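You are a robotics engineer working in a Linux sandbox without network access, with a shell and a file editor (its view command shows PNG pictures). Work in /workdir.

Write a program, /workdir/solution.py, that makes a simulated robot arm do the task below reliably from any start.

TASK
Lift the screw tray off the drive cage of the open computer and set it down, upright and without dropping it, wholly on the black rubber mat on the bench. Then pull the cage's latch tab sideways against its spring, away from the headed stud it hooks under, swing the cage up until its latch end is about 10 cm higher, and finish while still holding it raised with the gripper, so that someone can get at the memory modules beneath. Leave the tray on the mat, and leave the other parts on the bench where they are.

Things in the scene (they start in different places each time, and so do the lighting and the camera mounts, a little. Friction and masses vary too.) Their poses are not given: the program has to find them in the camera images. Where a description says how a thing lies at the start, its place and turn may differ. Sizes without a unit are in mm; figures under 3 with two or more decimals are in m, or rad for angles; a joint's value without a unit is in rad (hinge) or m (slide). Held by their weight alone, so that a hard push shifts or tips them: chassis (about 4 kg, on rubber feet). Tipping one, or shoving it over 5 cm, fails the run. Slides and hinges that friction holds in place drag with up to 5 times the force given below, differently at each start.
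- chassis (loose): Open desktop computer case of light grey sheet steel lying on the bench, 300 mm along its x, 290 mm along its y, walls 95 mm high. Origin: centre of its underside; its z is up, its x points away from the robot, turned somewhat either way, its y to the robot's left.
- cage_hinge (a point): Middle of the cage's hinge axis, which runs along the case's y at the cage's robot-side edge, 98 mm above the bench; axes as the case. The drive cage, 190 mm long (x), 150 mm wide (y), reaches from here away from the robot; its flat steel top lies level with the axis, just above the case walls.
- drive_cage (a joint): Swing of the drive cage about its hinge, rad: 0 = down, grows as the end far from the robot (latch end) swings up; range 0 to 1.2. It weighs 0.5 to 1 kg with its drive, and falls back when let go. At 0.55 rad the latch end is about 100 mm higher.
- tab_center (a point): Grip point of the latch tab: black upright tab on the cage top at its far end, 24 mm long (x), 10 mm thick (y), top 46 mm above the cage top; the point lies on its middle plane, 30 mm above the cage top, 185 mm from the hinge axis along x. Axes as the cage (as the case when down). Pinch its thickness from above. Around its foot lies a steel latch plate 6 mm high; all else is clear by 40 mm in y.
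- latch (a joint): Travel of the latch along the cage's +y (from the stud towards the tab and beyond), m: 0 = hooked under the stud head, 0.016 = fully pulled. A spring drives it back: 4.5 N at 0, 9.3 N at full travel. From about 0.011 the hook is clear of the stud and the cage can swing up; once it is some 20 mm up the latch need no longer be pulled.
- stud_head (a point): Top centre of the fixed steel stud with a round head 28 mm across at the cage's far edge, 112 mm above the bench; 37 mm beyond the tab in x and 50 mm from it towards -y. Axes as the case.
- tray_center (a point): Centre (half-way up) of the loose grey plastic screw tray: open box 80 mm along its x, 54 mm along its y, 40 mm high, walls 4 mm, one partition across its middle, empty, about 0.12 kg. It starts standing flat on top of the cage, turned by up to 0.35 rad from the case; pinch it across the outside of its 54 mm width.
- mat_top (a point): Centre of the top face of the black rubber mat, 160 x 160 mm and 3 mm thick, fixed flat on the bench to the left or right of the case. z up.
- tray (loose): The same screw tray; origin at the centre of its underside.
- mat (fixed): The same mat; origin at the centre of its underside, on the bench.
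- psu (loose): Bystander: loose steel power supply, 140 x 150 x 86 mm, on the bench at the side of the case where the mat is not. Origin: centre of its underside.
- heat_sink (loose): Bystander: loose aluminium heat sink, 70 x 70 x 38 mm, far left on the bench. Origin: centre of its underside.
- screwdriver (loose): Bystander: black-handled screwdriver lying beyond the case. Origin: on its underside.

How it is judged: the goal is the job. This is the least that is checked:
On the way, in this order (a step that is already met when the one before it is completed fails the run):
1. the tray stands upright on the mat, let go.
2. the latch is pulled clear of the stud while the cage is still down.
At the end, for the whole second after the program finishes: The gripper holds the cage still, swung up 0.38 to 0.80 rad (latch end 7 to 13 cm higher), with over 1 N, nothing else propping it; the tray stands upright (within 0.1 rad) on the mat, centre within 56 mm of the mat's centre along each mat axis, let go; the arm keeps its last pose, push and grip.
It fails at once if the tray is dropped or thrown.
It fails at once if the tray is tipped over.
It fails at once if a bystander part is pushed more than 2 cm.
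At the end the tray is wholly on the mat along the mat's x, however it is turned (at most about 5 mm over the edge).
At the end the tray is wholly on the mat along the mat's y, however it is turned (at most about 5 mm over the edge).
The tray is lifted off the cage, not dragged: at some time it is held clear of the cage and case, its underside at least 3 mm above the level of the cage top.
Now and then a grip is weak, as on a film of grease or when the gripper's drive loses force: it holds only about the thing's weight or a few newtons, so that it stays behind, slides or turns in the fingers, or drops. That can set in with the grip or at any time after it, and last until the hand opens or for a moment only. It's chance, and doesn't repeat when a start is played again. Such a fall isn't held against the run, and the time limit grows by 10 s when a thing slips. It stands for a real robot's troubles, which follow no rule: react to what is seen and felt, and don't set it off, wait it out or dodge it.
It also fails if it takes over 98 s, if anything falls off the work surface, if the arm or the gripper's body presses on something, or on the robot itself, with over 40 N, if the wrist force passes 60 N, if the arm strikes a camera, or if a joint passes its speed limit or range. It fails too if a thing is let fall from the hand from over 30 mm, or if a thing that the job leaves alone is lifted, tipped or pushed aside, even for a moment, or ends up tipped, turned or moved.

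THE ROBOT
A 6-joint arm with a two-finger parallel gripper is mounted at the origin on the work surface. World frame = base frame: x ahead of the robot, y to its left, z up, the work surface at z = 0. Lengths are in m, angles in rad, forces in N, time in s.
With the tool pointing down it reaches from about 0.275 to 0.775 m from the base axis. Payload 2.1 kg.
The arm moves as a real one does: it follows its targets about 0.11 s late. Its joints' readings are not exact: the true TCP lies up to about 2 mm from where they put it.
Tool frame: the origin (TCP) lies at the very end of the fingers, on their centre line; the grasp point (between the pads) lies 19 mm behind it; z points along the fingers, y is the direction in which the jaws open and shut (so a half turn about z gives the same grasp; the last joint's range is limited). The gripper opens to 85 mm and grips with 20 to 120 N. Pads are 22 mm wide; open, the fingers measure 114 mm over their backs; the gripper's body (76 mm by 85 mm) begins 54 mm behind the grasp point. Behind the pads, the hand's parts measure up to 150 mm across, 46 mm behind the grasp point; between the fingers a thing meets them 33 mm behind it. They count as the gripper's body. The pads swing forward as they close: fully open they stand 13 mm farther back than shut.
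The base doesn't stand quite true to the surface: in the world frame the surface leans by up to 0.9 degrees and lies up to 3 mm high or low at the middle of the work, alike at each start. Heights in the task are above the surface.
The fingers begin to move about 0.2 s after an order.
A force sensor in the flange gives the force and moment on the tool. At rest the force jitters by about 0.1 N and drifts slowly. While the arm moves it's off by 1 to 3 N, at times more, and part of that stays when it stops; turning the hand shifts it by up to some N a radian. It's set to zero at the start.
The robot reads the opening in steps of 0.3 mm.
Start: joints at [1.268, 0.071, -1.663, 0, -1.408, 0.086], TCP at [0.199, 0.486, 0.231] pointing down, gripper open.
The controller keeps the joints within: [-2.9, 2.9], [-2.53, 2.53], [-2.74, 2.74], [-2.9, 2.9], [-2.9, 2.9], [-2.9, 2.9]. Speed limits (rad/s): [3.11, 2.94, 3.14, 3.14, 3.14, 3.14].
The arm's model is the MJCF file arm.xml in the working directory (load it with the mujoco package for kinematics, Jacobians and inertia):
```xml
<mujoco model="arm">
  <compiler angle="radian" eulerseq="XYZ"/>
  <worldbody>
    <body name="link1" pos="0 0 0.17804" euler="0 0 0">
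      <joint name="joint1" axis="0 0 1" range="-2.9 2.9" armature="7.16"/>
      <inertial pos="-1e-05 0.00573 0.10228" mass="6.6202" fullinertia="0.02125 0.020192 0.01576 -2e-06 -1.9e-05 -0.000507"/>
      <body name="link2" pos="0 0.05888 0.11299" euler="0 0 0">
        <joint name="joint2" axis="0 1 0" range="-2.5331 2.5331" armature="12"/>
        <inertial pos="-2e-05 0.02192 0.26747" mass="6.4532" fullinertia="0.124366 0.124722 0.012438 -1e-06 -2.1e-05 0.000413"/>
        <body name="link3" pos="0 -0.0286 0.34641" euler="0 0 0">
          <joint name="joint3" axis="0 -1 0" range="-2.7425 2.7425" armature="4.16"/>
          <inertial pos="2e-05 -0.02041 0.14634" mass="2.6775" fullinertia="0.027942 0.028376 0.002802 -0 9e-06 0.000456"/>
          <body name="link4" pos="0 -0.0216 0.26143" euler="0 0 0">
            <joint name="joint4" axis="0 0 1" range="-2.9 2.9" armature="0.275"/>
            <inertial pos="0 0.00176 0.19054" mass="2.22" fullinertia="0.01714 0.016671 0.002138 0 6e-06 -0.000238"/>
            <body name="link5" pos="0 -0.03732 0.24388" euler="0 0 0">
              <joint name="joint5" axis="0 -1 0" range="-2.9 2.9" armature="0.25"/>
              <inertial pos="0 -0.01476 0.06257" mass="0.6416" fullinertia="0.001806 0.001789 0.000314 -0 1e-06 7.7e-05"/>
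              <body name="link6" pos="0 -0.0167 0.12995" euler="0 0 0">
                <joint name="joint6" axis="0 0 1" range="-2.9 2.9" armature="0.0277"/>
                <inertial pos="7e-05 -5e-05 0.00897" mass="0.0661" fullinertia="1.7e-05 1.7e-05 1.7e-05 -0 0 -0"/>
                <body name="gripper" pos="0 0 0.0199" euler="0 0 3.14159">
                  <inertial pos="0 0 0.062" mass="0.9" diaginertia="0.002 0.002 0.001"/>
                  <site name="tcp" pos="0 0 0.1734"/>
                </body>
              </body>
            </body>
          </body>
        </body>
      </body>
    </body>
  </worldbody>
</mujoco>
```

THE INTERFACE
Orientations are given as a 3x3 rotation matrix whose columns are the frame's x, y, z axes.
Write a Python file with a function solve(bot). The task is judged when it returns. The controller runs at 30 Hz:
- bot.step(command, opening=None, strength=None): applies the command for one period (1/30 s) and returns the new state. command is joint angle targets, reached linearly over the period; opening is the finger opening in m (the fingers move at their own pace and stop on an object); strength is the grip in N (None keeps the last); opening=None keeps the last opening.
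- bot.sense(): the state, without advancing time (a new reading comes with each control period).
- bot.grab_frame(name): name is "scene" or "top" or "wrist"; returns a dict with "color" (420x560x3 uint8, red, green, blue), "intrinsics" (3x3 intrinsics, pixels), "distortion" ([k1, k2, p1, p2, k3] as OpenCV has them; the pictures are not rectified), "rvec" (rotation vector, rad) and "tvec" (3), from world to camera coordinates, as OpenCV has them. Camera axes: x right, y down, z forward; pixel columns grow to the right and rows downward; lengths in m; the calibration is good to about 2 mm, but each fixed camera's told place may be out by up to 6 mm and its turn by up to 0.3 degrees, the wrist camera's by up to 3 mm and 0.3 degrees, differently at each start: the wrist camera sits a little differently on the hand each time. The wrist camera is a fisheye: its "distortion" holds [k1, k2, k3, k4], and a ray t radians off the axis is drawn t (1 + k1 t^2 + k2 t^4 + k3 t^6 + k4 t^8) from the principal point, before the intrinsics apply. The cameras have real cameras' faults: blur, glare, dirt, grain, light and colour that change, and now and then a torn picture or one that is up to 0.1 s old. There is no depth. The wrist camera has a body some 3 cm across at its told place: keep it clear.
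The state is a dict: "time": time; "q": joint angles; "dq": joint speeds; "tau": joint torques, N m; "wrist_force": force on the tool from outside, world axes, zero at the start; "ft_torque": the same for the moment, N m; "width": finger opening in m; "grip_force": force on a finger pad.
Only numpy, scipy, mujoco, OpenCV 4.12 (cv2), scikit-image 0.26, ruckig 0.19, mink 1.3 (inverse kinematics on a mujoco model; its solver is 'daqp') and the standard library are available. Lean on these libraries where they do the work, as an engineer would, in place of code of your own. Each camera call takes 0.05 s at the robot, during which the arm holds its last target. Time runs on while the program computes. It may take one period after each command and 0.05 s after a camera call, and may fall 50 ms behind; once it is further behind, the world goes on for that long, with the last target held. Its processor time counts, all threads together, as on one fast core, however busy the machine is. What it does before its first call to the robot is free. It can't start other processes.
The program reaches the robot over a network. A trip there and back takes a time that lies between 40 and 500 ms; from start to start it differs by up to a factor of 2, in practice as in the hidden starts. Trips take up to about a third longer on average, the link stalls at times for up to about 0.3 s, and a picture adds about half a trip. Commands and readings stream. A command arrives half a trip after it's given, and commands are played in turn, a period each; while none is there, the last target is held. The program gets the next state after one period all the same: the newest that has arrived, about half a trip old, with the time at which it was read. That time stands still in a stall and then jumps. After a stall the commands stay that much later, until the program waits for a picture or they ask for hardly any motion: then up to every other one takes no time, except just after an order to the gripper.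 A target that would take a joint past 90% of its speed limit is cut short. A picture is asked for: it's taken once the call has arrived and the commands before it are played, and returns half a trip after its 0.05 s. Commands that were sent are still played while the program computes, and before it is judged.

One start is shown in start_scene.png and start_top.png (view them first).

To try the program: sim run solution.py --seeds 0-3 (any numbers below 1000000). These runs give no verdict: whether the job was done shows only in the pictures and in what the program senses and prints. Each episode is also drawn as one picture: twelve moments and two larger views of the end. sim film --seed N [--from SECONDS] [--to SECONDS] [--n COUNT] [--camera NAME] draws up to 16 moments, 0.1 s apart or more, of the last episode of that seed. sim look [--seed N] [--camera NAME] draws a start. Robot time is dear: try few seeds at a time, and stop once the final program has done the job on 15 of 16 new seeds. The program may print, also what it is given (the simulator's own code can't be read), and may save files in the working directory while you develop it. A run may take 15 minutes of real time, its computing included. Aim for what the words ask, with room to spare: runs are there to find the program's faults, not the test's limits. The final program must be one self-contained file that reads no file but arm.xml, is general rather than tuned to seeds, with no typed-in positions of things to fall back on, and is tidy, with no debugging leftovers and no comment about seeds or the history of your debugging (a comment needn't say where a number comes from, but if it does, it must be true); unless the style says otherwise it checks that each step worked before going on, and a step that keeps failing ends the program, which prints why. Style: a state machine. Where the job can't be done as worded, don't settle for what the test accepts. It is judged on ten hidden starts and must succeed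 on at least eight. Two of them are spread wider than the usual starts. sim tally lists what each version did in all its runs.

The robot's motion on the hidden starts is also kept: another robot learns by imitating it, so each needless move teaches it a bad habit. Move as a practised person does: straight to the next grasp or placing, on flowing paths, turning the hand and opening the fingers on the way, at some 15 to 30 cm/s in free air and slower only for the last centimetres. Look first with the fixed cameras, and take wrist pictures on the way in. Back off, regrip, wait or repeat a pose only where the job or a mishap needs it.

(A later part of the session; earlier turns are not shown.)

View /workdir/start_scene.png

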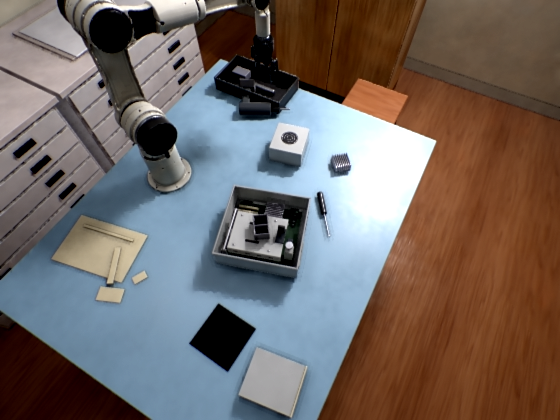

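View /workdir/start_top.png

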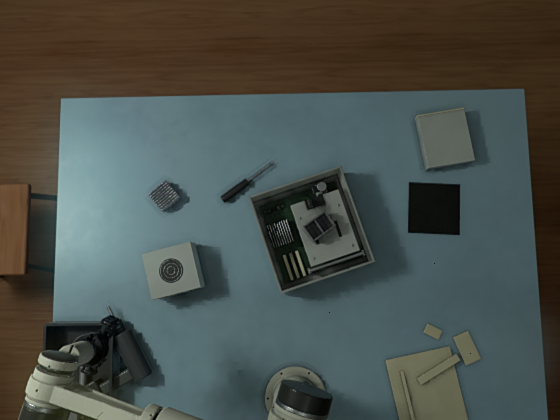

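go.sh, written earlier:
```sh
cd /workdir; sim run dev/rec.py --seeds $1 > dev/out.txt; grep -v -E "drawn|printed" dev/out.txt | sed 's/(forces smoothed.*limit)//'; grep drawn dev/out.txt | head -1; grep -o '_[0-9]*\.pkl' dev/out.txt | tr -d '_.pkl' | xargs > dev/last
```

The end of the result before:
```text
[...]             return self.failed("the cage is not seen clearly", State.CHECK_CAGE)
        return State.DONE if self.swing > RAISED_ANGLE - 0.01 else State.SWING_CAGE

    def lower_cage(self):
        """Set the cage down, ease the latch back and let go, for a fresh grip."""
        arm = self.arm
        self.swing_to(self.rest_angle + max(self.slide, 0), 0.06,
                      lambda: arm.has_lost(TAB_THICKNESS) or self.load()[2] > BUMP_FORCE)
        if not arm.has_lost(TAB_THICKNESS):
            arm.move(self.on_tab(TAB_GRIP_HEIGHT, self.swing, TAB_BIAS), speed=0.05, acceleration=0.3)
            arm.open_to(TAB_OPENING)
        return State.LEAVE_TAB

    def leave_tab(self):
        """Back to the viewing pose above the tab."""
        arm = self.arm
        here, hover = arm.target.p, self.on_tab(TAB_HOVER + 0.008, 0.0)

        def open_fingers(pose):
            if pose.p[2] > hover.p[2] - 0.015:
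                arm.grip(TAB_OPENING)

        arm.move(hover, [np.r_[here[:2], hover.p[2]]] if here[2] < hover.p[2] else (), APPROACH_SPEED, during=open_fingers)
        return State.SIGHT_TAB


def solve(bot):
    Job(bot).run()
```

```bash
cd /workdir; PYTHONPATH=dev python - <<'E'
from ed import *
between("    def lower_tray(","    def lowering_failed",'''    def lower_tray(self, underside, spot):
        """Stand the held tray on spot and let go; False, still gripping, if the grip gives way meanwhile.

        underside is where the tray's was seen, or None. If it was not seen, or has slid, the surface is felt for."""
        arm = self.arm
        start = arm.force
        stop_if_weak = arm.firm and not self.failures[self.state]
        lost = lambda: not arm.holds(TRAY_WIDTH)
        touches = lambda: arm.force[2] - start[2] > TOUCH_FORCE
        if underside is None:
            hang, doubt = MAX_HANG, MAX_HANG - TRAY_GRIP_HEIGHT + 0.003
        else:
            hang = arm.pose.p[2] - underside[2]
            doubt = min(hang - TRAY_GRIP_HEIGHT, 0.007)
            if doubt < 0.003:  # it sits as it was gripped, which is known better than the picture tells
                hang, doubt = TRAY_GRIP_HEIGHT, 0.0
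        above = np.r_[spot[:2], arm.target.p[2]]
        down = Pose(np.minimum(above, spot + (hang + 0.0007) * UP), arm.target.R)
        if not arm.move(down, [(above + down.p) / 2], APPROACH_SPEED, 0.3,
                        lambda: lost() or stop_if_weak and not arm.firm):
            return False
        arm.settle(touches)
        if doubt and not touches():
            arm.move(down.shifted(-doubt * UP), speed=0.003, abort=lambda: touches() or lost())
        if lost():
            return False
        arm.open_to(TRAY_OPENING)
        return True

''')
rep("CAUGHT_FORCE = 2.5, 12","CAUGHT_FORCE = 4, 12")
rep("MAX_HANG = 0.036  # any farther below the TCP, the tray's underside means it has left the pads","MAX_HANG = 0.036  # the farthest that the underside of a tray still in the pads can be below the TCP")
rep("sight_cage(view, self.hinge, 0.012, self","sight_cage(view, self.hinge, 0.018, self")
rep("HAND_FOOTPRINT = np.array([(x, y, 0) for x, half in ((0.02, 0.073), (0.04, 0.043)) for x in (-x, x) for y in (-half, half)])",
'''HAND_FOOTPRINT = np.array([(i * x, j * y, 0) for x, y in ((0.02, 0.073), (0.04, 0.043))  # knuckles and body
                           for i in (-1, 1) for j in (-1, 1)])''')
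rep('''            np.add.at(kernel, cells, np.column_stack([c * sign, s * sign, (c * c - s * s) * either, 2 * c * s * either]))
''','''            weights = np.column_stack([c * sign, s * sign, (c * c - s * s) * either, 2 * c * s * either])
            np.add.at(kernel, cells, weights)
''')
rep('''        self.arm.move(hover, [here + 0.35 * (rise - here), rise, 0.35 * rise + 0.65 * fall, fall], during=narrow_fingers)
''','''        via = [here + 0.35 * (rise - here), rise, rise + 0.65 * (fall - rise), fall]
        self.arm.move(hover, via, during=narrow_fingers)
''')
rep('''        arm.move(hover, [np.r_[here[:2], hover.p[2]]] if here[2] < hover.p[2] else (), APPROACH_SPEED, during=open_fingers)
''','''        via = [np.r_[here[:2], hover.p[2]]] if here[2] < hover.p[2] else ()
        arm.move(hover, via, APPROACH_SPEED, during=open_fingers)
''')
rep('''    def edges_at(start, angle):
        def edges(d):
            pose = start.nudged(d)
            return np.vstack([placed(CASE_EDGES, pose), placed(CAGE_EDGES, swung(pose, angle + d[6]))])
        return edges

''','')
between("    start = case @ to_hinge\n","def sight_pads",'''    fits = []
    for angle in (0.0, ON_STUD_ANGLE) if has_moved else (0.0,):
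        model = np.vstack([CASE_EDGES, placed(CAGE_EDGES, Pose.of(pitch=-angle))])
        fits.append((*view.refine(model, case @ to_hinge, [0.005, 0.005, 0.003, 0.003, 0.003, 0.02]), angle))
    hinge, support, angle = max(fits, key=lambda fit: fit[1])
    return (hinge, angle) if support > 0.5 else None


''')
rep("    score, tray = max(matches,","    _, tray = max(matches,")
rep('''    def bump_guard(self, limit):
        """A condition that fires when the wrist force has changed by more than limit from now."""''','''    def bump_guard(self):
        """A condition that fires when the wrist force has changed by more than BUMP_FORCE from now."""''')
rep("self.force - start) > limit","self.force - start) > BUMP_FORCE")
rep("bump_guard(BUMP_FORCE)","bump_guard()")
rep('''"""Where the pads seem to be less where they are (tool axes): the wrist camera's mounting error."""''','''"""The pads' apparent offset from their true place (tool axes): the wrist camera's mounting error."""''')
rep("class Pose:\n","class Pose:\n    \"\"\"A rigid transform; calling it maps points.\"\"\"\n\n")
save()
E
awk 'length>120{print FNR": "length}' solution.py; python -m pyflakes solution.py 2>&1 | head
python dev/mk.py dev/inj3.py; sh dev/go.sh 16; python dev/sm.py $(cat dev/last);  python dev/mk.py; sh dev/go.sh 17-21; python dev/sm.py $(cat dev/last) | grep -E "==|SET|PULL|SWING"
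```

```text
seed 16: ran (37.63 s, 0.6 s of it while the program computed)
  peaks : {'wrist_N': 20.8, 'joint_speed': 0.54}
    6.4 s, CARRY_TRAY: the grip went weak on lifting; going to PUT_TRAY_BACK.
    held -1 [0.0023645  0.00497188 0.00951606]
    7.2 s, PUT_TRAY_BACK: the grip gave way on the way down; going to PUT_TRAY_BACK.
    held -1 [0.00281233 0.00487601 0.00984218]
    held 1 [ 0.00473645 -0.00172696  0.00882848]
    Done: the tray is on the mat and the cage is held up at 0.56 rad.
    /workdir/data/r18909_26016.pkl
1 run
seed 16 drawn, picture: /workdir/pics/film_35_16.png
== 26016 [('SIGHT_TAB', 'top')]
 GRIP_TRAY        4.4-  5.9 min [-0.9 -1.1 -0.6] max [1.1 0.4 7.7] end [ 0.5 -0.5  2.8] zmin 106.5
 CARRY_TRAY       5.9-  6.4 min [-0.1 -0.7 -1.3] max [1.  0.3 7.7] end [ 0.3 -0.3 -1.2] zmin 106.6
 PUT_TRAY_BACK    6.5- 11.0 min [-0.6 -1.2 -2.8] max [1. 1. 1.] end [ 0.6 -0.   0.9] zmin 107.2
 GRIP_TRAY       11.1- 12.1 min [-0.5 -0.5 -0.6] max [ 0.3  0.6 12. ] end [-0.3 -0.1  3.9] zmin 106.5
 CARRY_TRAY      12.1- 14.6 min [-7.  -2.4 -4.1] max [ 0.1  2.6 10.8] end [-6.1  1.9 -2.3] zmin 53.7
 SET_TRAY_DOWN   14.6- 27.2 min [-0.8 -6.1 -0.7] max [ 5.3  0.8 22. ] end [ 1.4 -1.7  8.6] zmin 12.7
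 REACH_TAB       27.2- 29.9 min [-2.  -1.4 -0.5] max [1.3 1.7 3.4] end [0.4 0.1 2.4] zmin 12.7
 GRIP_TAB        31.0- 32.6 min [-2.3 -4.  -0.7] max [0.8 1.  3.7] end [-1.2 -2.5  2.4] zmin 111.1
 PULL_LATCH      32.6- 33.5 min [-2.3 -9.1 -0.6] max [ 2.7 -4.4  4.4] end [ 0.4 -8.8  0.9] zmin 111.1
 SWING_CAGE      33.5- 35.4 min [ 0.2 -9.7 -4.8] max [ 7.7 -7.6  1.1] end [ 7.4 -9.3 -3.7] zmin 111.1
 CHECK_CAGE      35.4- 36.1 min [ 5.2 -9.2 -3.6] max [ 6.  -8.  -2.7] end [ 5.4 -8.8 -3.1] zmin 207.6
seed 17: ran (22.21 s, 0.43 s of it while the program computed)
  peaks : {'wrist_N': 23.91, 'joint_speed': 0.35}
    Done: the tray is on the mat and the cage is held up at 0.56 rad.
    /workdir/data/r18930_27002.pkl
seed 18: ran (28.78 s, 0.48 s of it while the program computed)
  peaks : {'wrist_N': 11.24, 'joint_speed': 0.23}
    6.5 s, CARRY_TRAY: the grip went weak on lifting; going to PUT_TRAY_BACK.
    Done: the tray is on the mat and the cage is held up at 0.57 rad.
    /workdir/data/r18938_27001.pkl
seed 19: ran (31.03 s, 0.42 s of it while the program computed)
  peaks : {'wrist_N': 16.88, 'joint_speed': 0.59}
    Done: the tray is on the mat and the cage is held up at 0.55 rad.
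    /workdir/data/r18936_27005.pkl
seed 20: ran (23.83 s, 0.4 s of it while the program computed)
  peaks : {'wrist_N': 13.29, 'joint_speed': 0.23}
    Done: the tray is on the mat and the cage is held up at 0.57 rad.
    /workdir/data/r18931_27006.pkl
seed 21: ran (21.58 s, 0.42 s of it while the program computed)
  peaks : {'wrist_N': 11.91, 'joint_speed': 0.26}
    Done: the tray is on the mat and the cage is held up at 0.56 rad.
    /workdir/data/r18949_27978.pkl
5 run
seed 17 drawn, picture: /workdir/pics/film_40_17.png
== 27002 [('SIGHT_TAB', 'top')]
 SET_TRAY_DOWN    8.6- 11.2 min [-5.2 -6.8 -1. ] max [ 2.4  1.4 27.3] end [ 0.2 -0.4  2.3] zmin 13.9
 PULL_LATCH      16.9- 18.0 min [-1.  -9.9  3. ] max [ 0.7 -5.3  4.7] end [-0.4 -9.8  3.5] zmin 111.2
 SWING_CAGE      18.0- 19.9 min [ -0.5 -10.8  -7.7] max [ 6.4 -8.9  3.9] end [  4.5 -10.4  -6.5] zmin 111.2
== 27001 [('SIGHT_TAB', 'top')]
 SET_TRAY_DOWN   14.4- 17.5 min [-0.7 -1.2 -1.1] max [1.  1.4 1.4] end [ 0.4 -1.1  1. ] zmin 14.3
 PULL_LATCH      23.1- 24.3 min [-0.9 -9.4  1.2] max [ 1.9 -4.7  3.1] end [ 1.3 -9.3  1.3] zmin 112.8
 SWING_CAGE      24.3- 26.2 min [ 1.2 -9.8 -7.1] max [ 4.7 -7.9  2.1] end [ 2.9 -9.  -4.9] zmin 112.8
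== 27005 [('SIGHT_TAB', 'top')]
 SET_TRAY_DOWN    8.7- 20.2 min [-0.7 -5.5 -0.4] max [ 2.2  1.  18.4] end [ 0.9 -1.5  7.7] zmin 15.3
 PULL_LATCH      25.9- 26.9 min [-2.9 -8.8  2.8] max [-1.  -5.   6.8] end [-1.3 -8.6  6.1] zmin 110.2
 SWING_CAGE      26.9- 28.8 min [-2.3 -9.8 -6.1] max [ 6.  -8.1  5.9] end [ 5.9 -9.6 -5.3] zmin 110.2
== 27006 [('SIGHT_TAB', 'top')]
 SET_TRAY_DOWN    8.6- 12.6 min [-2.7 -0.7 -1.1] max [0.8 2.9 9.1] end [-0.3 -0.1  1. ] zmin 8.5
 PULL_LATCH      18.5- 19.5 min [-1.6 -8.5  3.8] max [-0.1 -4.5  6.7] end [-1.4 -8.3  4.3] zmin 111.7
 SWING_CAGE      19.6- 21.4 min [ -1.4 -11.5  -8.6] max [ 3.5 -7.8  5.1] end [  1.2 -11.   -4.4] zmin 111.7
== 27978 [('SIGHT_TAB', 'top')]
 SET_TRAY_DOWN    8.3- 11.2 min [-1.6 -0.7 -0.4] max [0.9 1.2 2.3] end [0.2 0.1 1.7] zmin 9.5
 PULL_LATCH      16.3- 17.3 min [-2.5 -9.2  0.6] max [ 1.  -4.3  5.5] end [-0.7 -9.   3.1] zmin 110.4
 SWING_CAGE      17.4- 19.2 min [ -0.9 -10.   -6.5] max [ 6.6 -8.2  2.9] end [ 5.2 -9.  -5.4] zmin 110.4
```

```bash
cd /workdir; cat > dev/t9.py <<'E'
from lg import *
from t1 import draw
import solution as S
L=[]
for fn in sorted(glob.glob('/workdir/data/r*.pkl')):
  if '8255' in fn: continue
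  o=pickle.load(open(fn,'rb'))
  for r in o['fr']:
    if r['state'] in('SET_TRAY_DOWN','PUT_TRAY_BACK') and r['s']['width']>.05 and '24990' not in fn:
      b=1 if r['state'][0]=='S' else -1
      v=view(r);f=v.refine;u=[]
      def g(*a,**k): x=f(*a,**k);u.append(x);return x
      v.refine=g;p=sight_held_tray(v,b);t,su=u[-1];l=(v.hand@FINGERS_DOWN).inverse()@t
      print(len(L),fn[-9:-4],b,np.round(l.p*1000,1),'pitch %.3f sup %.2f'%(l.R[2,0],su),None if p is None else round(1000*(v.hand.p-p)[2],1))
      oo=np.array([205,190]);im=r['f']['color'][190:310,205:335];im=cv2.resize((255*(im/255)**.7).astype('u1'),None,fx=3,fy=3,interpolation=cv2.INTER_CUBIC)
      v.visible=lambda p,m=1:np.ones(len(p),bool);draw(im,v,placed(held_tray_edges(b),t),(0,255,0),3,oo);cv2.putText(im,str(len(L)),(5,20),0,.7,(255,255,0),2);L.append(im)
cv2.imwrite('/workdir/pics/a.png',grid(L,5)[...,::-1])
E
python dev/t9.py
```

View /workdir/pics/a.png

```text
0 10346 1 [-1.7 -0.7 -6.6] pitch -0.012 sup 0.99 7.1
1 10348 1 [-2.3 -1.  -8.4] pitch -0.002 sup 0.96 8.4
2 10351 1 [-3.9 -0.8 -8.2] pitch -0.004 sup 1.00 8.3
3 10350 1 [-1.3 -0.1 -7.3] pitch -0.011 sup 0.96 7.7
4 11205 1 [-1.3 -1.1 -7.9] pitch -0.015 sup 0.88 8.4
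5 16078 1 [-1.1  0.7 -8.2] pitch -0.005 sup 0.94 8.4
6 16076 1 [-1.4  0.5 -7.9] pitch -0.004 sup 0.84 8.0
7 16080 1 [-0.7 -1.6 -7.8] pitch -0.012 sup 0.95 8.3
8 16082 1 [-1.5  1.7 -7. ] pitch 0.004 sup 0.95 7.2
9 17047 1 [-4.3 -0.8 -7.2] pitch -0.015 sup 0.85 7.8
10 17050 1 [-1.4  0.3 -7.9] pitch -0.021 sup 0.96 8.7
11 21594 1 [-1.2 -1.3 -8.1] pitch -0.006 sup 0.94 8.3
12 22629 1 [-0.4  1.8 -7.3] pitch -0.000 sup 0.83 7.3
13 22630 1 [-1.2 -1.1 -7.9] pitch -0.002 sup 0.99 7.9
14 26016 -1 [-5.5 -0.2 -9.2] pitch -0.007 sup 0.82 9.5
15 26016 -1 [-5.6  0.2 -9.6] pitch -0.007 sup 0.82 9.8
16 26016 1 [-5.   0.2 -8.8] pitch -0.000 sup 0.94 8.8
17 27002 1 [-3.1  0.7 -8.4] pitch 0.005 sup 0.89 8.7
18 27006 1 [-1.5 -0.4 -9. ] pitch -0.012 sup 0.95 9.4
19 27005 1 [-1.2  1.5 -9.8] pitch 0.011 sup 0.67 None
20 27001 -1 [ -1.7  -2.2 -25.5] pitch -0.015 sup 0.78 26.1
21 27001 1 [-1.8 -0.2 -7.5] pitch -0.010 sup 0.98 7.8
22 27978 1 [-5.  -0.3 -8.1] pitch -0.008 sup 0.94 8.3
```

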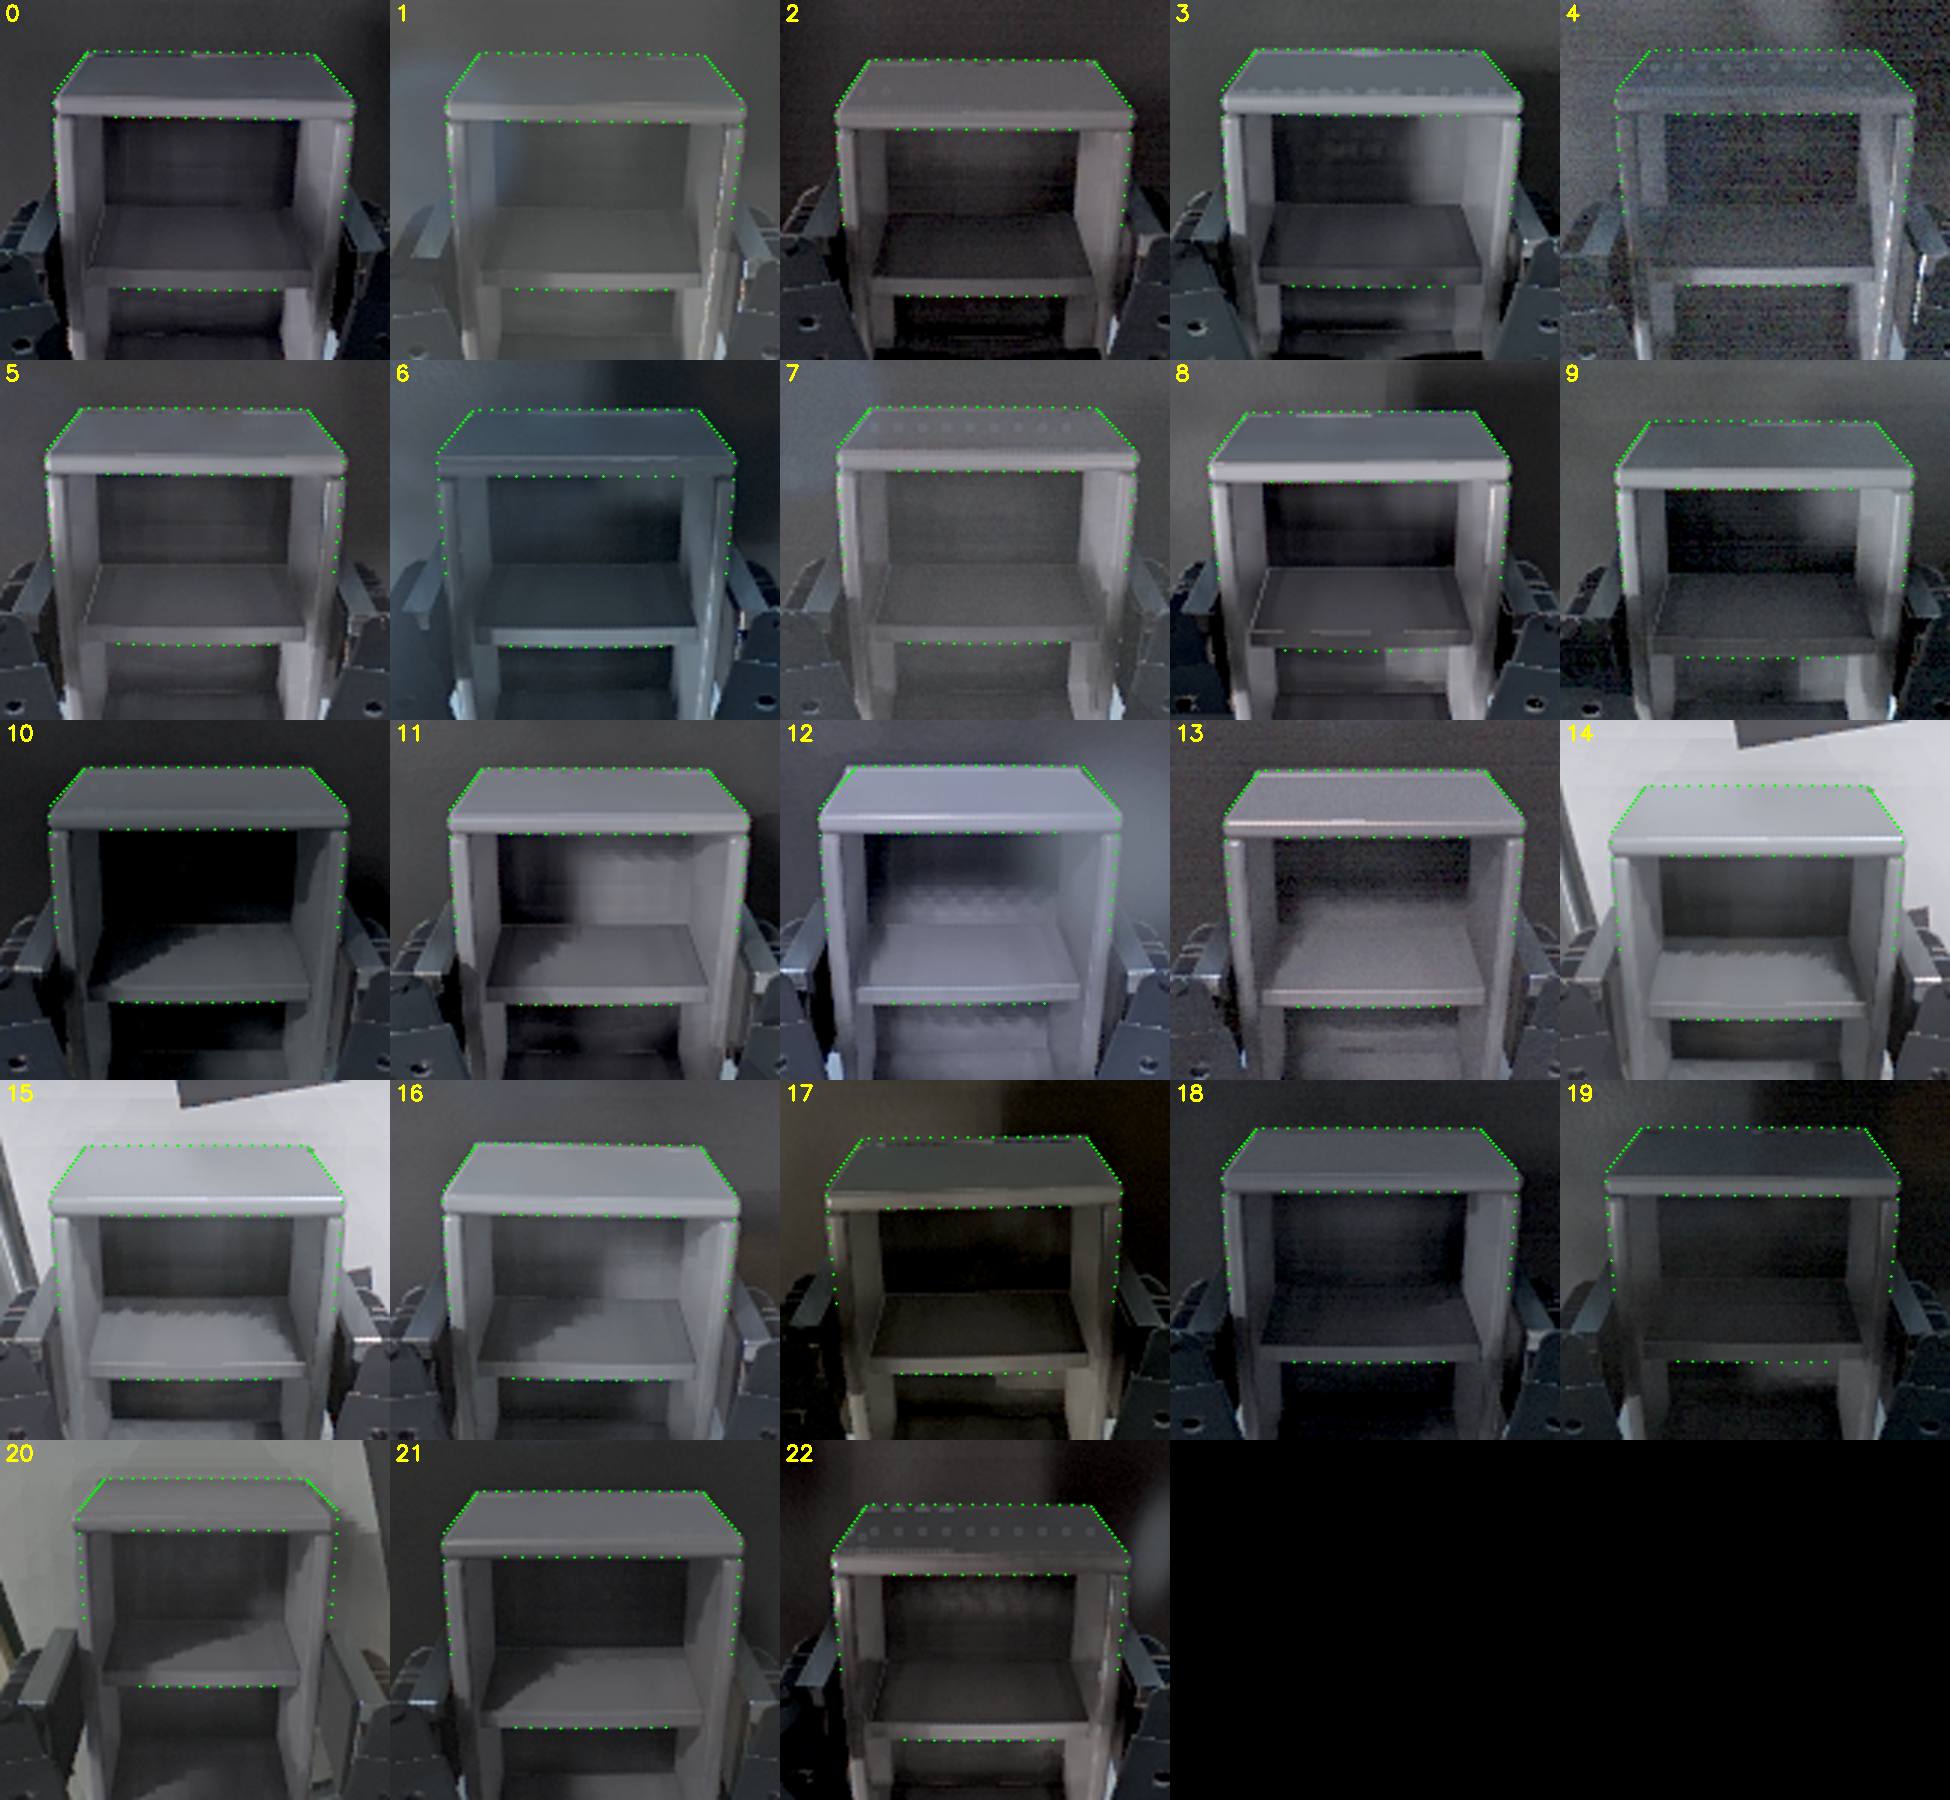

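```bash
cd /workdir; PYTHONPATH=dev python - <<'E'
from ed import *
rep("TRAY_WIDTH / 2 - 0.0003","TRAY_WIDTH / 2 - 0.001")
rep("np.mgrid[-5:3.1:1,","np.mgrid[-6:3.1:1,")
rep("    if support < 0.7:\n        return None\n    return tray.p","    if support < 0.55:\n        return None\n    return tray.p")
rep("if doubt < 0.003:","if doubt < 0.0028:")
rep("(hang + 0.0007)","(hang + 0.001)")
rep("down.shifted(-doubt * UP)","down.shifted(-(doubt + 0.001) * UP)")
save()
E
python dev/t9.py | awk '{print $NF}' | xargs; sim run solution.py --seeds 100-107 | sed 's/(forces smoothed.*limit)//' | grep -v printed
```

```text
5.8 5.8 6.7 6.8 11.8 6.0 6.4 6.0 4.0 5.1 7.7 7.0 6.8 5.1 10.4 10.4 6.5 7.0 8.4 12.0 25.8 6.8 5.2
seed 100: ran (23.36 s, 0.36 s of it while the program computed)
  peaks : {'wrist_N': 11.58, 'joint_speed': 0.43}
    Done: the tray is on the mat and the cage is held up at 0.57 rad.
seed 101: ran (23.57 s, 0.23 s of it while the program computed)
  peaks : {'wrist_N': 13.6, 'joint_speed': 0.31}
    Done: the tray is on the mat and the cage is held up at 0.57 rad.
seed 102: ran (22.49 s, 0.42 s of it while the program computed)
  peaks : {'wrist_N': 11.21, 'joint_speed': 0.23}
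    Done: the tray is on the mat and the cage is held up at 0.55 rad.
seed 103: ran (22.37 s, 0.42 s of it while the program computed)
  peaks : {'wrist_N': 11.41, 'joint_speed': 0.24}
    Done: the tray is on the mat and the cage is held up at 0.57 rad.
seed 104: ran (21.51 s, 0.38 s of it while the program computed)
  peaks : {'wrist_N': 11.5, 'joint_speed': 0.21}
    Done: the tray is on the mat and the cage is held up at 0.56 rad.
seed 105: ran (23.22 s, 0.54 s of it while the program computed)
  peaks : {'wrist_N': 14.35, 'joint_speed': 0.22}
    9.7 s, SET_TRAY_DOWN: the grip gave way on the way down; going to SET_TRAY_DOWN.
    Done: the tray is on the mat and the cage is held up at 0.56 rad.
seed 106: ran (23.44 s, 0.4 s of it while the program computed)
  peaks : {'wrist_N': 13.67, 'joint_speed': 0.23}
    Done: the tray is on the mat and the cage is held up at 0.57 rad.
seed 107: ran (23.41 s, 0.27 s of it while the program computed)
  peaks : {'wrist_N': 14.14, 'joint_speed': 0.24}
    Done: the tray is on the mat and the cage is held up at 0.54 rad.
seed 100 drawn, picture: /workdir/pics/film_48_100.png
seed 101 drawn, picture: /workdir/pics/film_48_101.png
seed 102 drawn, picture: /workdir/pics/film_48_102.png
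seed 103 drawn, picture: /workdir/pics/film_48_103.png
seed 104 drawn, picture: /workdir/pics/film_48_104.png
seed 105 drawn, picture: /workdir/pics/film_48_105.png
seed 106 drawn, picture: /workdir/pics/film_48_106.png
seed 107 drawn, picture: /workdir/pics/film_48_107.png
8 run
```

```bash
cd /workdir; PYTHONPATH=dev python - <<'E'
from ed import *
rep("TRAY_WIDTH / 2 - 0.001, TRAY_HEIGHT","TRAY_WIDTH / 2 - 0.0003, TRAY_HEIGHT")
rep("    return tray.p - abs(tray.R[2, 0]) * TRAY_LENGTH / 2 * UP","    return tray.p + (HELD_TRAY_BIAS - abs(tray.R[2, 0]) * TRAY_LENGTH / 2) * UP")
rep("FLAT_SPREAD = [","HELD_TRAY_BIAS = 0.0015  # the fit puts the held tray about this much lower than touch finds it\nFLAT_SPREAD = [")
save()
E
python dev/t9.py | awk '{print $NF}' | xargs; sim run solution.py --seeds 200-207 | sed 's/(forces smoothed.*limit)//' | grep -v printed
```

```text
5.6 6.9 6.8 6.2 6.9 6.9 6.5 6.8 5.7 6.3 7.2 6.8 5.8 6.4 8.0 8.3 7.3 7.2 7.9 9.8 24.6 6.3 6.8
seed 200: ran (21.77 s, 0.39 s of it while the program computed)
  peaks : {'wrist_N': 13.73, 'joint_speed': 0.43}
    Done: the tray is on the mat and the cage is held up at 0.55 rad.
seed 201: ran (22.71 s, 0.4 s of it while the program computed)
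  peaks : {'wrist_N': 12.23, 'joint_speed': 0.44}
    Done: the tray is on the mat and the cage is held up at 0.57 rad.
seed 202: ran (23.6 s, 0.38 s of it while the program computed)
  peaks : {'wrist_N': 13.4, 'joint_speed': 0.35}
    Done: the tray is on the mat and the cage is held up at 0.57 rad.
seed 203: ran (22.99 s, 0.42 s of it while the program computed)
  peaks : {'wrist_N': 18.09, 'joint_speed': 0.61}
    Done: the tray is on the mat and the cage is held up at 0.57 rad.
seed 204: ran (20.44 s, 0.32 s of it while the program computed)
  peaks : {'wrist_N': 15.96, 'joint_speed': 0.27}
    Done: the tray is on the mat and the cage is held up at 0.56 rad.
seed 205: ran (21.69 s, 0.23 s of it while the program computed)
  peaks : {'wrist_N': 11.85, 'joint_speed': 0.56}
    Done: the tray is on the mat and the cage is held up at 0.56 rad.
seed 206: ran (21.48 s, 0.27 s of it while the program computed)
  peaks : {'wrist_N': 12.21, 'joint_speed': 0.68}
    Done: the tray is on the mat and the cage is held up at 0.55 rad.
seed 207: ran (22.32 s, 0.39 s of it while the program computed)
  peaks : {'wrist_N': 11.15, 'joint_speed': 0.25}
    Done: the tray is on the mat and the cage is held up at 0.57 rad.
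seed 200 drawn, picture: /workdir/pics/film_56_200.png
seed 201 drawn, picture: /workdir/pics/film_56_201.png
seed 202 drawn, picture: /workdir/pics/film_56_202.png
seed 203 drawn, picture: /workdir/pics/film_56_203.png
seed 204 drawn, picture: /workdir/pics/film_56_204.png
seed 205 drawn, picture: /workdir/pics/film_56_205.png
seed 206 drawn, picture: /workdir/pics/film_56_206.png
seed 207 drawn, picture: /workdir/pics/film_56_207.png
8 run
```

```bash
cd /workdir; sim run solution.py --seeds 208-215 | sed 's/(forces smoothed.*limit)//' | grep -v -E "printed|drawn"; python - <<'E'
import sys;sys.path.insert(0,'dev')
from common import *
L=[]
for s in range(200,216):
    im=cv2.imread(glob.glob('pics/film_*_%d.png'%s)[0]);a=cv2.resize(im[675:],None,fx=.62,fy=.62,interpolation=cv2.INTER_AREA);cv2.putText(a,str(s),(300,30),0,.9,(0,255,255),2);L.append(a)
cv2.imwrite('pics/a.png',grid(L,3))
E
```

View /workdir/pics/a.png

```text
seed 208: ran (21.22 s, 0.36 s of it while the program computed)
  peaks : {'wrist_N': 11.35, 'joint_speed': 0.28}
    Done: the tray is on the mat and the cage is held up at 0.55 rad.
seed 209: ran (21.89 s, 0.4 s of it while the program computed)
  peaks : {'wrist_N': 12.36, 'joint_speed': 0.44}
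    Done: the tray is on the mat and the cage is held up at 0.57 rad.
seed 210: ran (25.7 s, 0.46 s of it while the program computed)
  peaks : {'wrist_N': 17.15, 'joint_speed': 0.4}
    6.2 s, CARRY_TRAY: the grip went weak on lifting; going to PUT_TRAY_BACK.
    Done: the tray is on the mat and the cage is held up at 0.57 rad.
seed 211: ran (24.12 s, 0.41 s of it while the program computed)
  peaks : {'wrist_N': 11.62, 'joint_speed': 0.21}
    Done: the tray is on the mat and the cage is held up at 0.56 rad.
seed 212: ran (23.37 s, 0.3 s of it while the program computed)
  peaks : {'wrist_N': 12.43, 'joint_speed': 0.34}
    Done: the tray is on the mat and the cage is held up at 0.56 rad.
seed 213: ran (21.16 s, 0.2 s of it while the program computed)
  peaks : {'wrist_N': 11.92, 'joint_speed': 0.31}
    Done: the tray is on the mat and the cage is held up at 0.57 rad.
seed 214: ran (21.72 s, 0.38 s of it while the program computed)
  peaks : {'wrist_N': 19.5, 'joint_speed': 0.62}
    Done: the tray is on the mat and the cage is held up at 0.57 rad.
seed 215: ran (22.59 s, 0.23 s of it while the program computed)
  peaks : {'wrist_N': 13.41, 'joint_speed': 0.31}
    Done: the tray is on the mat and the cage is held up at 0.56 rad.
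8 run
```

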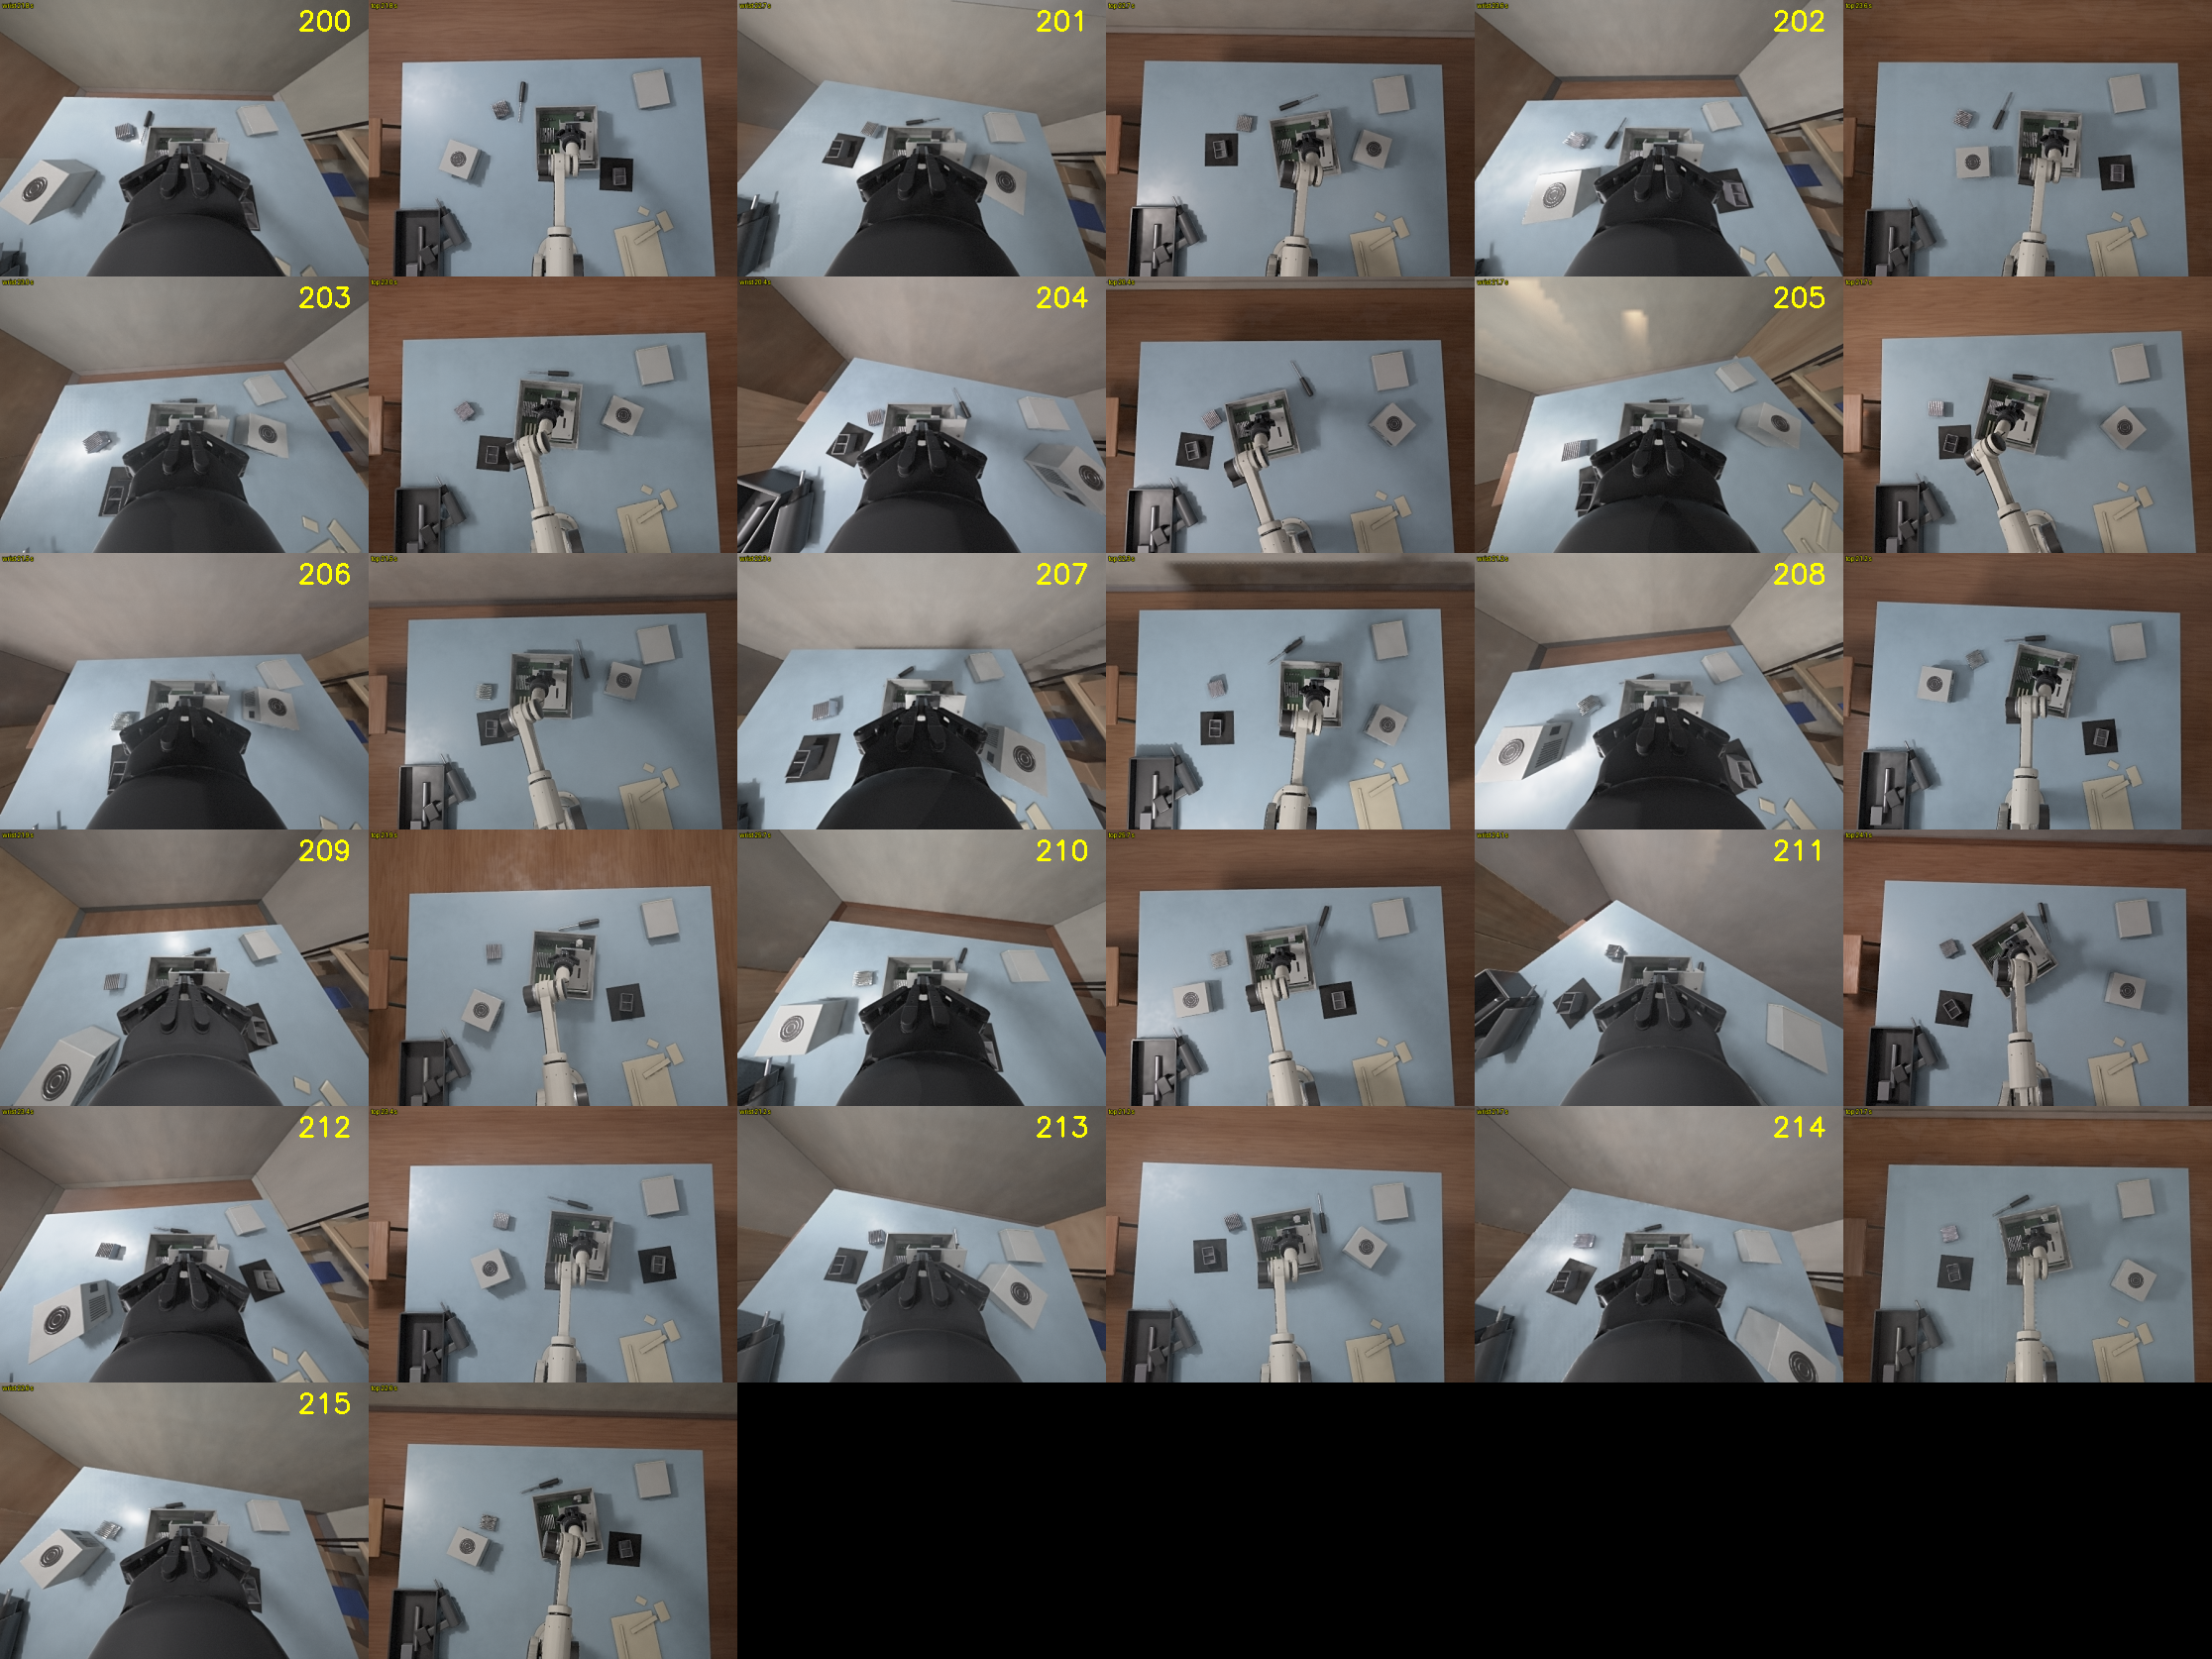

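```bash
cd /workdir; sim tally | tail -20; grep -n -i -E "seed|debug|todo|pickle|open\(" solution.py; ls pics/film_*_210.png; cp pics/film_*_210.png pics/b.png
```

View /workdir/pics/b.png

```text
version 1, dev/cap.py: 12 runs, on seeds 0-11; peak wrist force 0 N, highest fall 0 mm, largest shift of a thing to be left alone 0 mm
version 2, dev/cap2.py: 4 runs, on seeds 0-3; peak wrist force 2 N, highest fall 0 mm, largest shift of a thing to be left alone 0 mm
version 3, dev/rec.py: 2 runs, on seeds 0-1; peak wrist force 11 N, highest fall 0 mm, largest shift of a thing to be left alone 0 mm
version 4, dev/rec.py: 6 runs, on seeds 2-7; peak wrist force 29 N, highest fall 0 mm, largest shift of a thing to be left alone 0 mm
version 5, dev/rec.py: 6 runs, on seeds 7-12; peak wrist force 42 N, highest fall 0 mm, largest shift of a thing to be left alone 0 mm
version 6, dev/rec.py: 1 runs, on seeds 13; peak wrist force 25 N, highest fall 0 mm, largest shift of a thing to be left alone 0 mm
version 7, dev/rec.py: 2 runs, on seeds 14-15; peak wrist force 12 N, highest fall 130 mm, largest shift of a thing to be left alone 0 mm
version 8, dev/rec.py: 1 runs, on seeds 16; peak wrist force 6 N, highest fall 0 mm, largest shift of a thing to be left alone 0 mm
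version 9, dev/rec.py: 1 runs, on seeds 16; peak wrist force 21 N, highest fall 0 mm, largest shift of a thing to be left alone 0 mm
version 10, dev/rec.py: 5 runs, on seeds 17-21; peak wrist force 24 N, highest fall 0 mm, largest shift of a thing to be left alone 0 mm
version 11, solution.py: 8 runs, on seeds 100-107; peak wrist force 14 N, highest fall 0 mm, largest shift of a thing to be left alone 0 mm
version 12, solution.py as it stands: 16 runs, on seeds 200-215; peak wrist force 20 N, highest fall 0 mm, largest shift of a thing to be left alone 0 mm
pics/film_64_210.png
```

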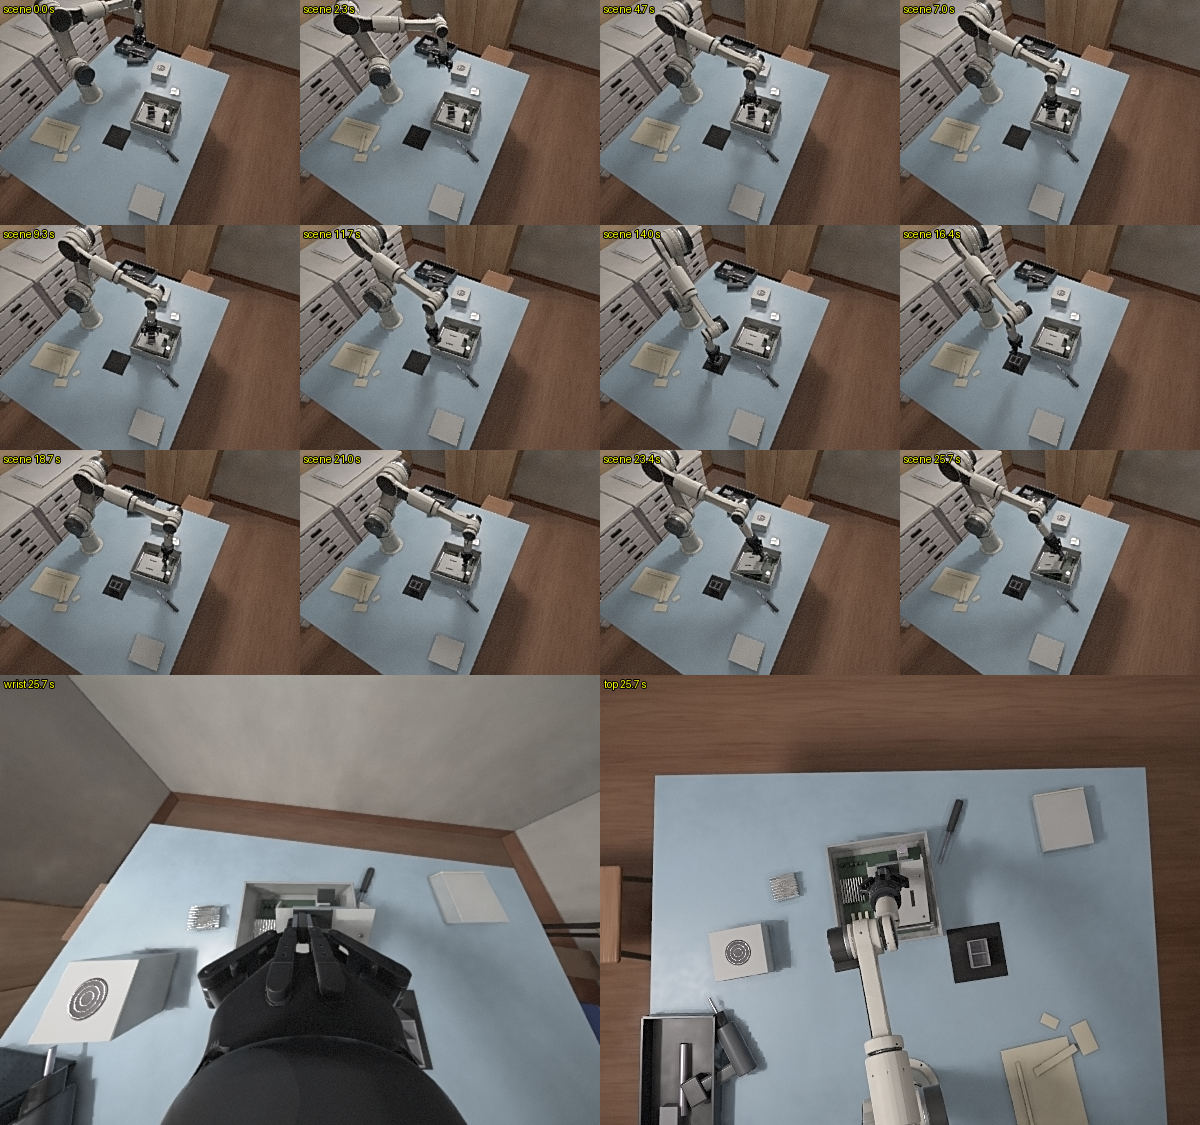

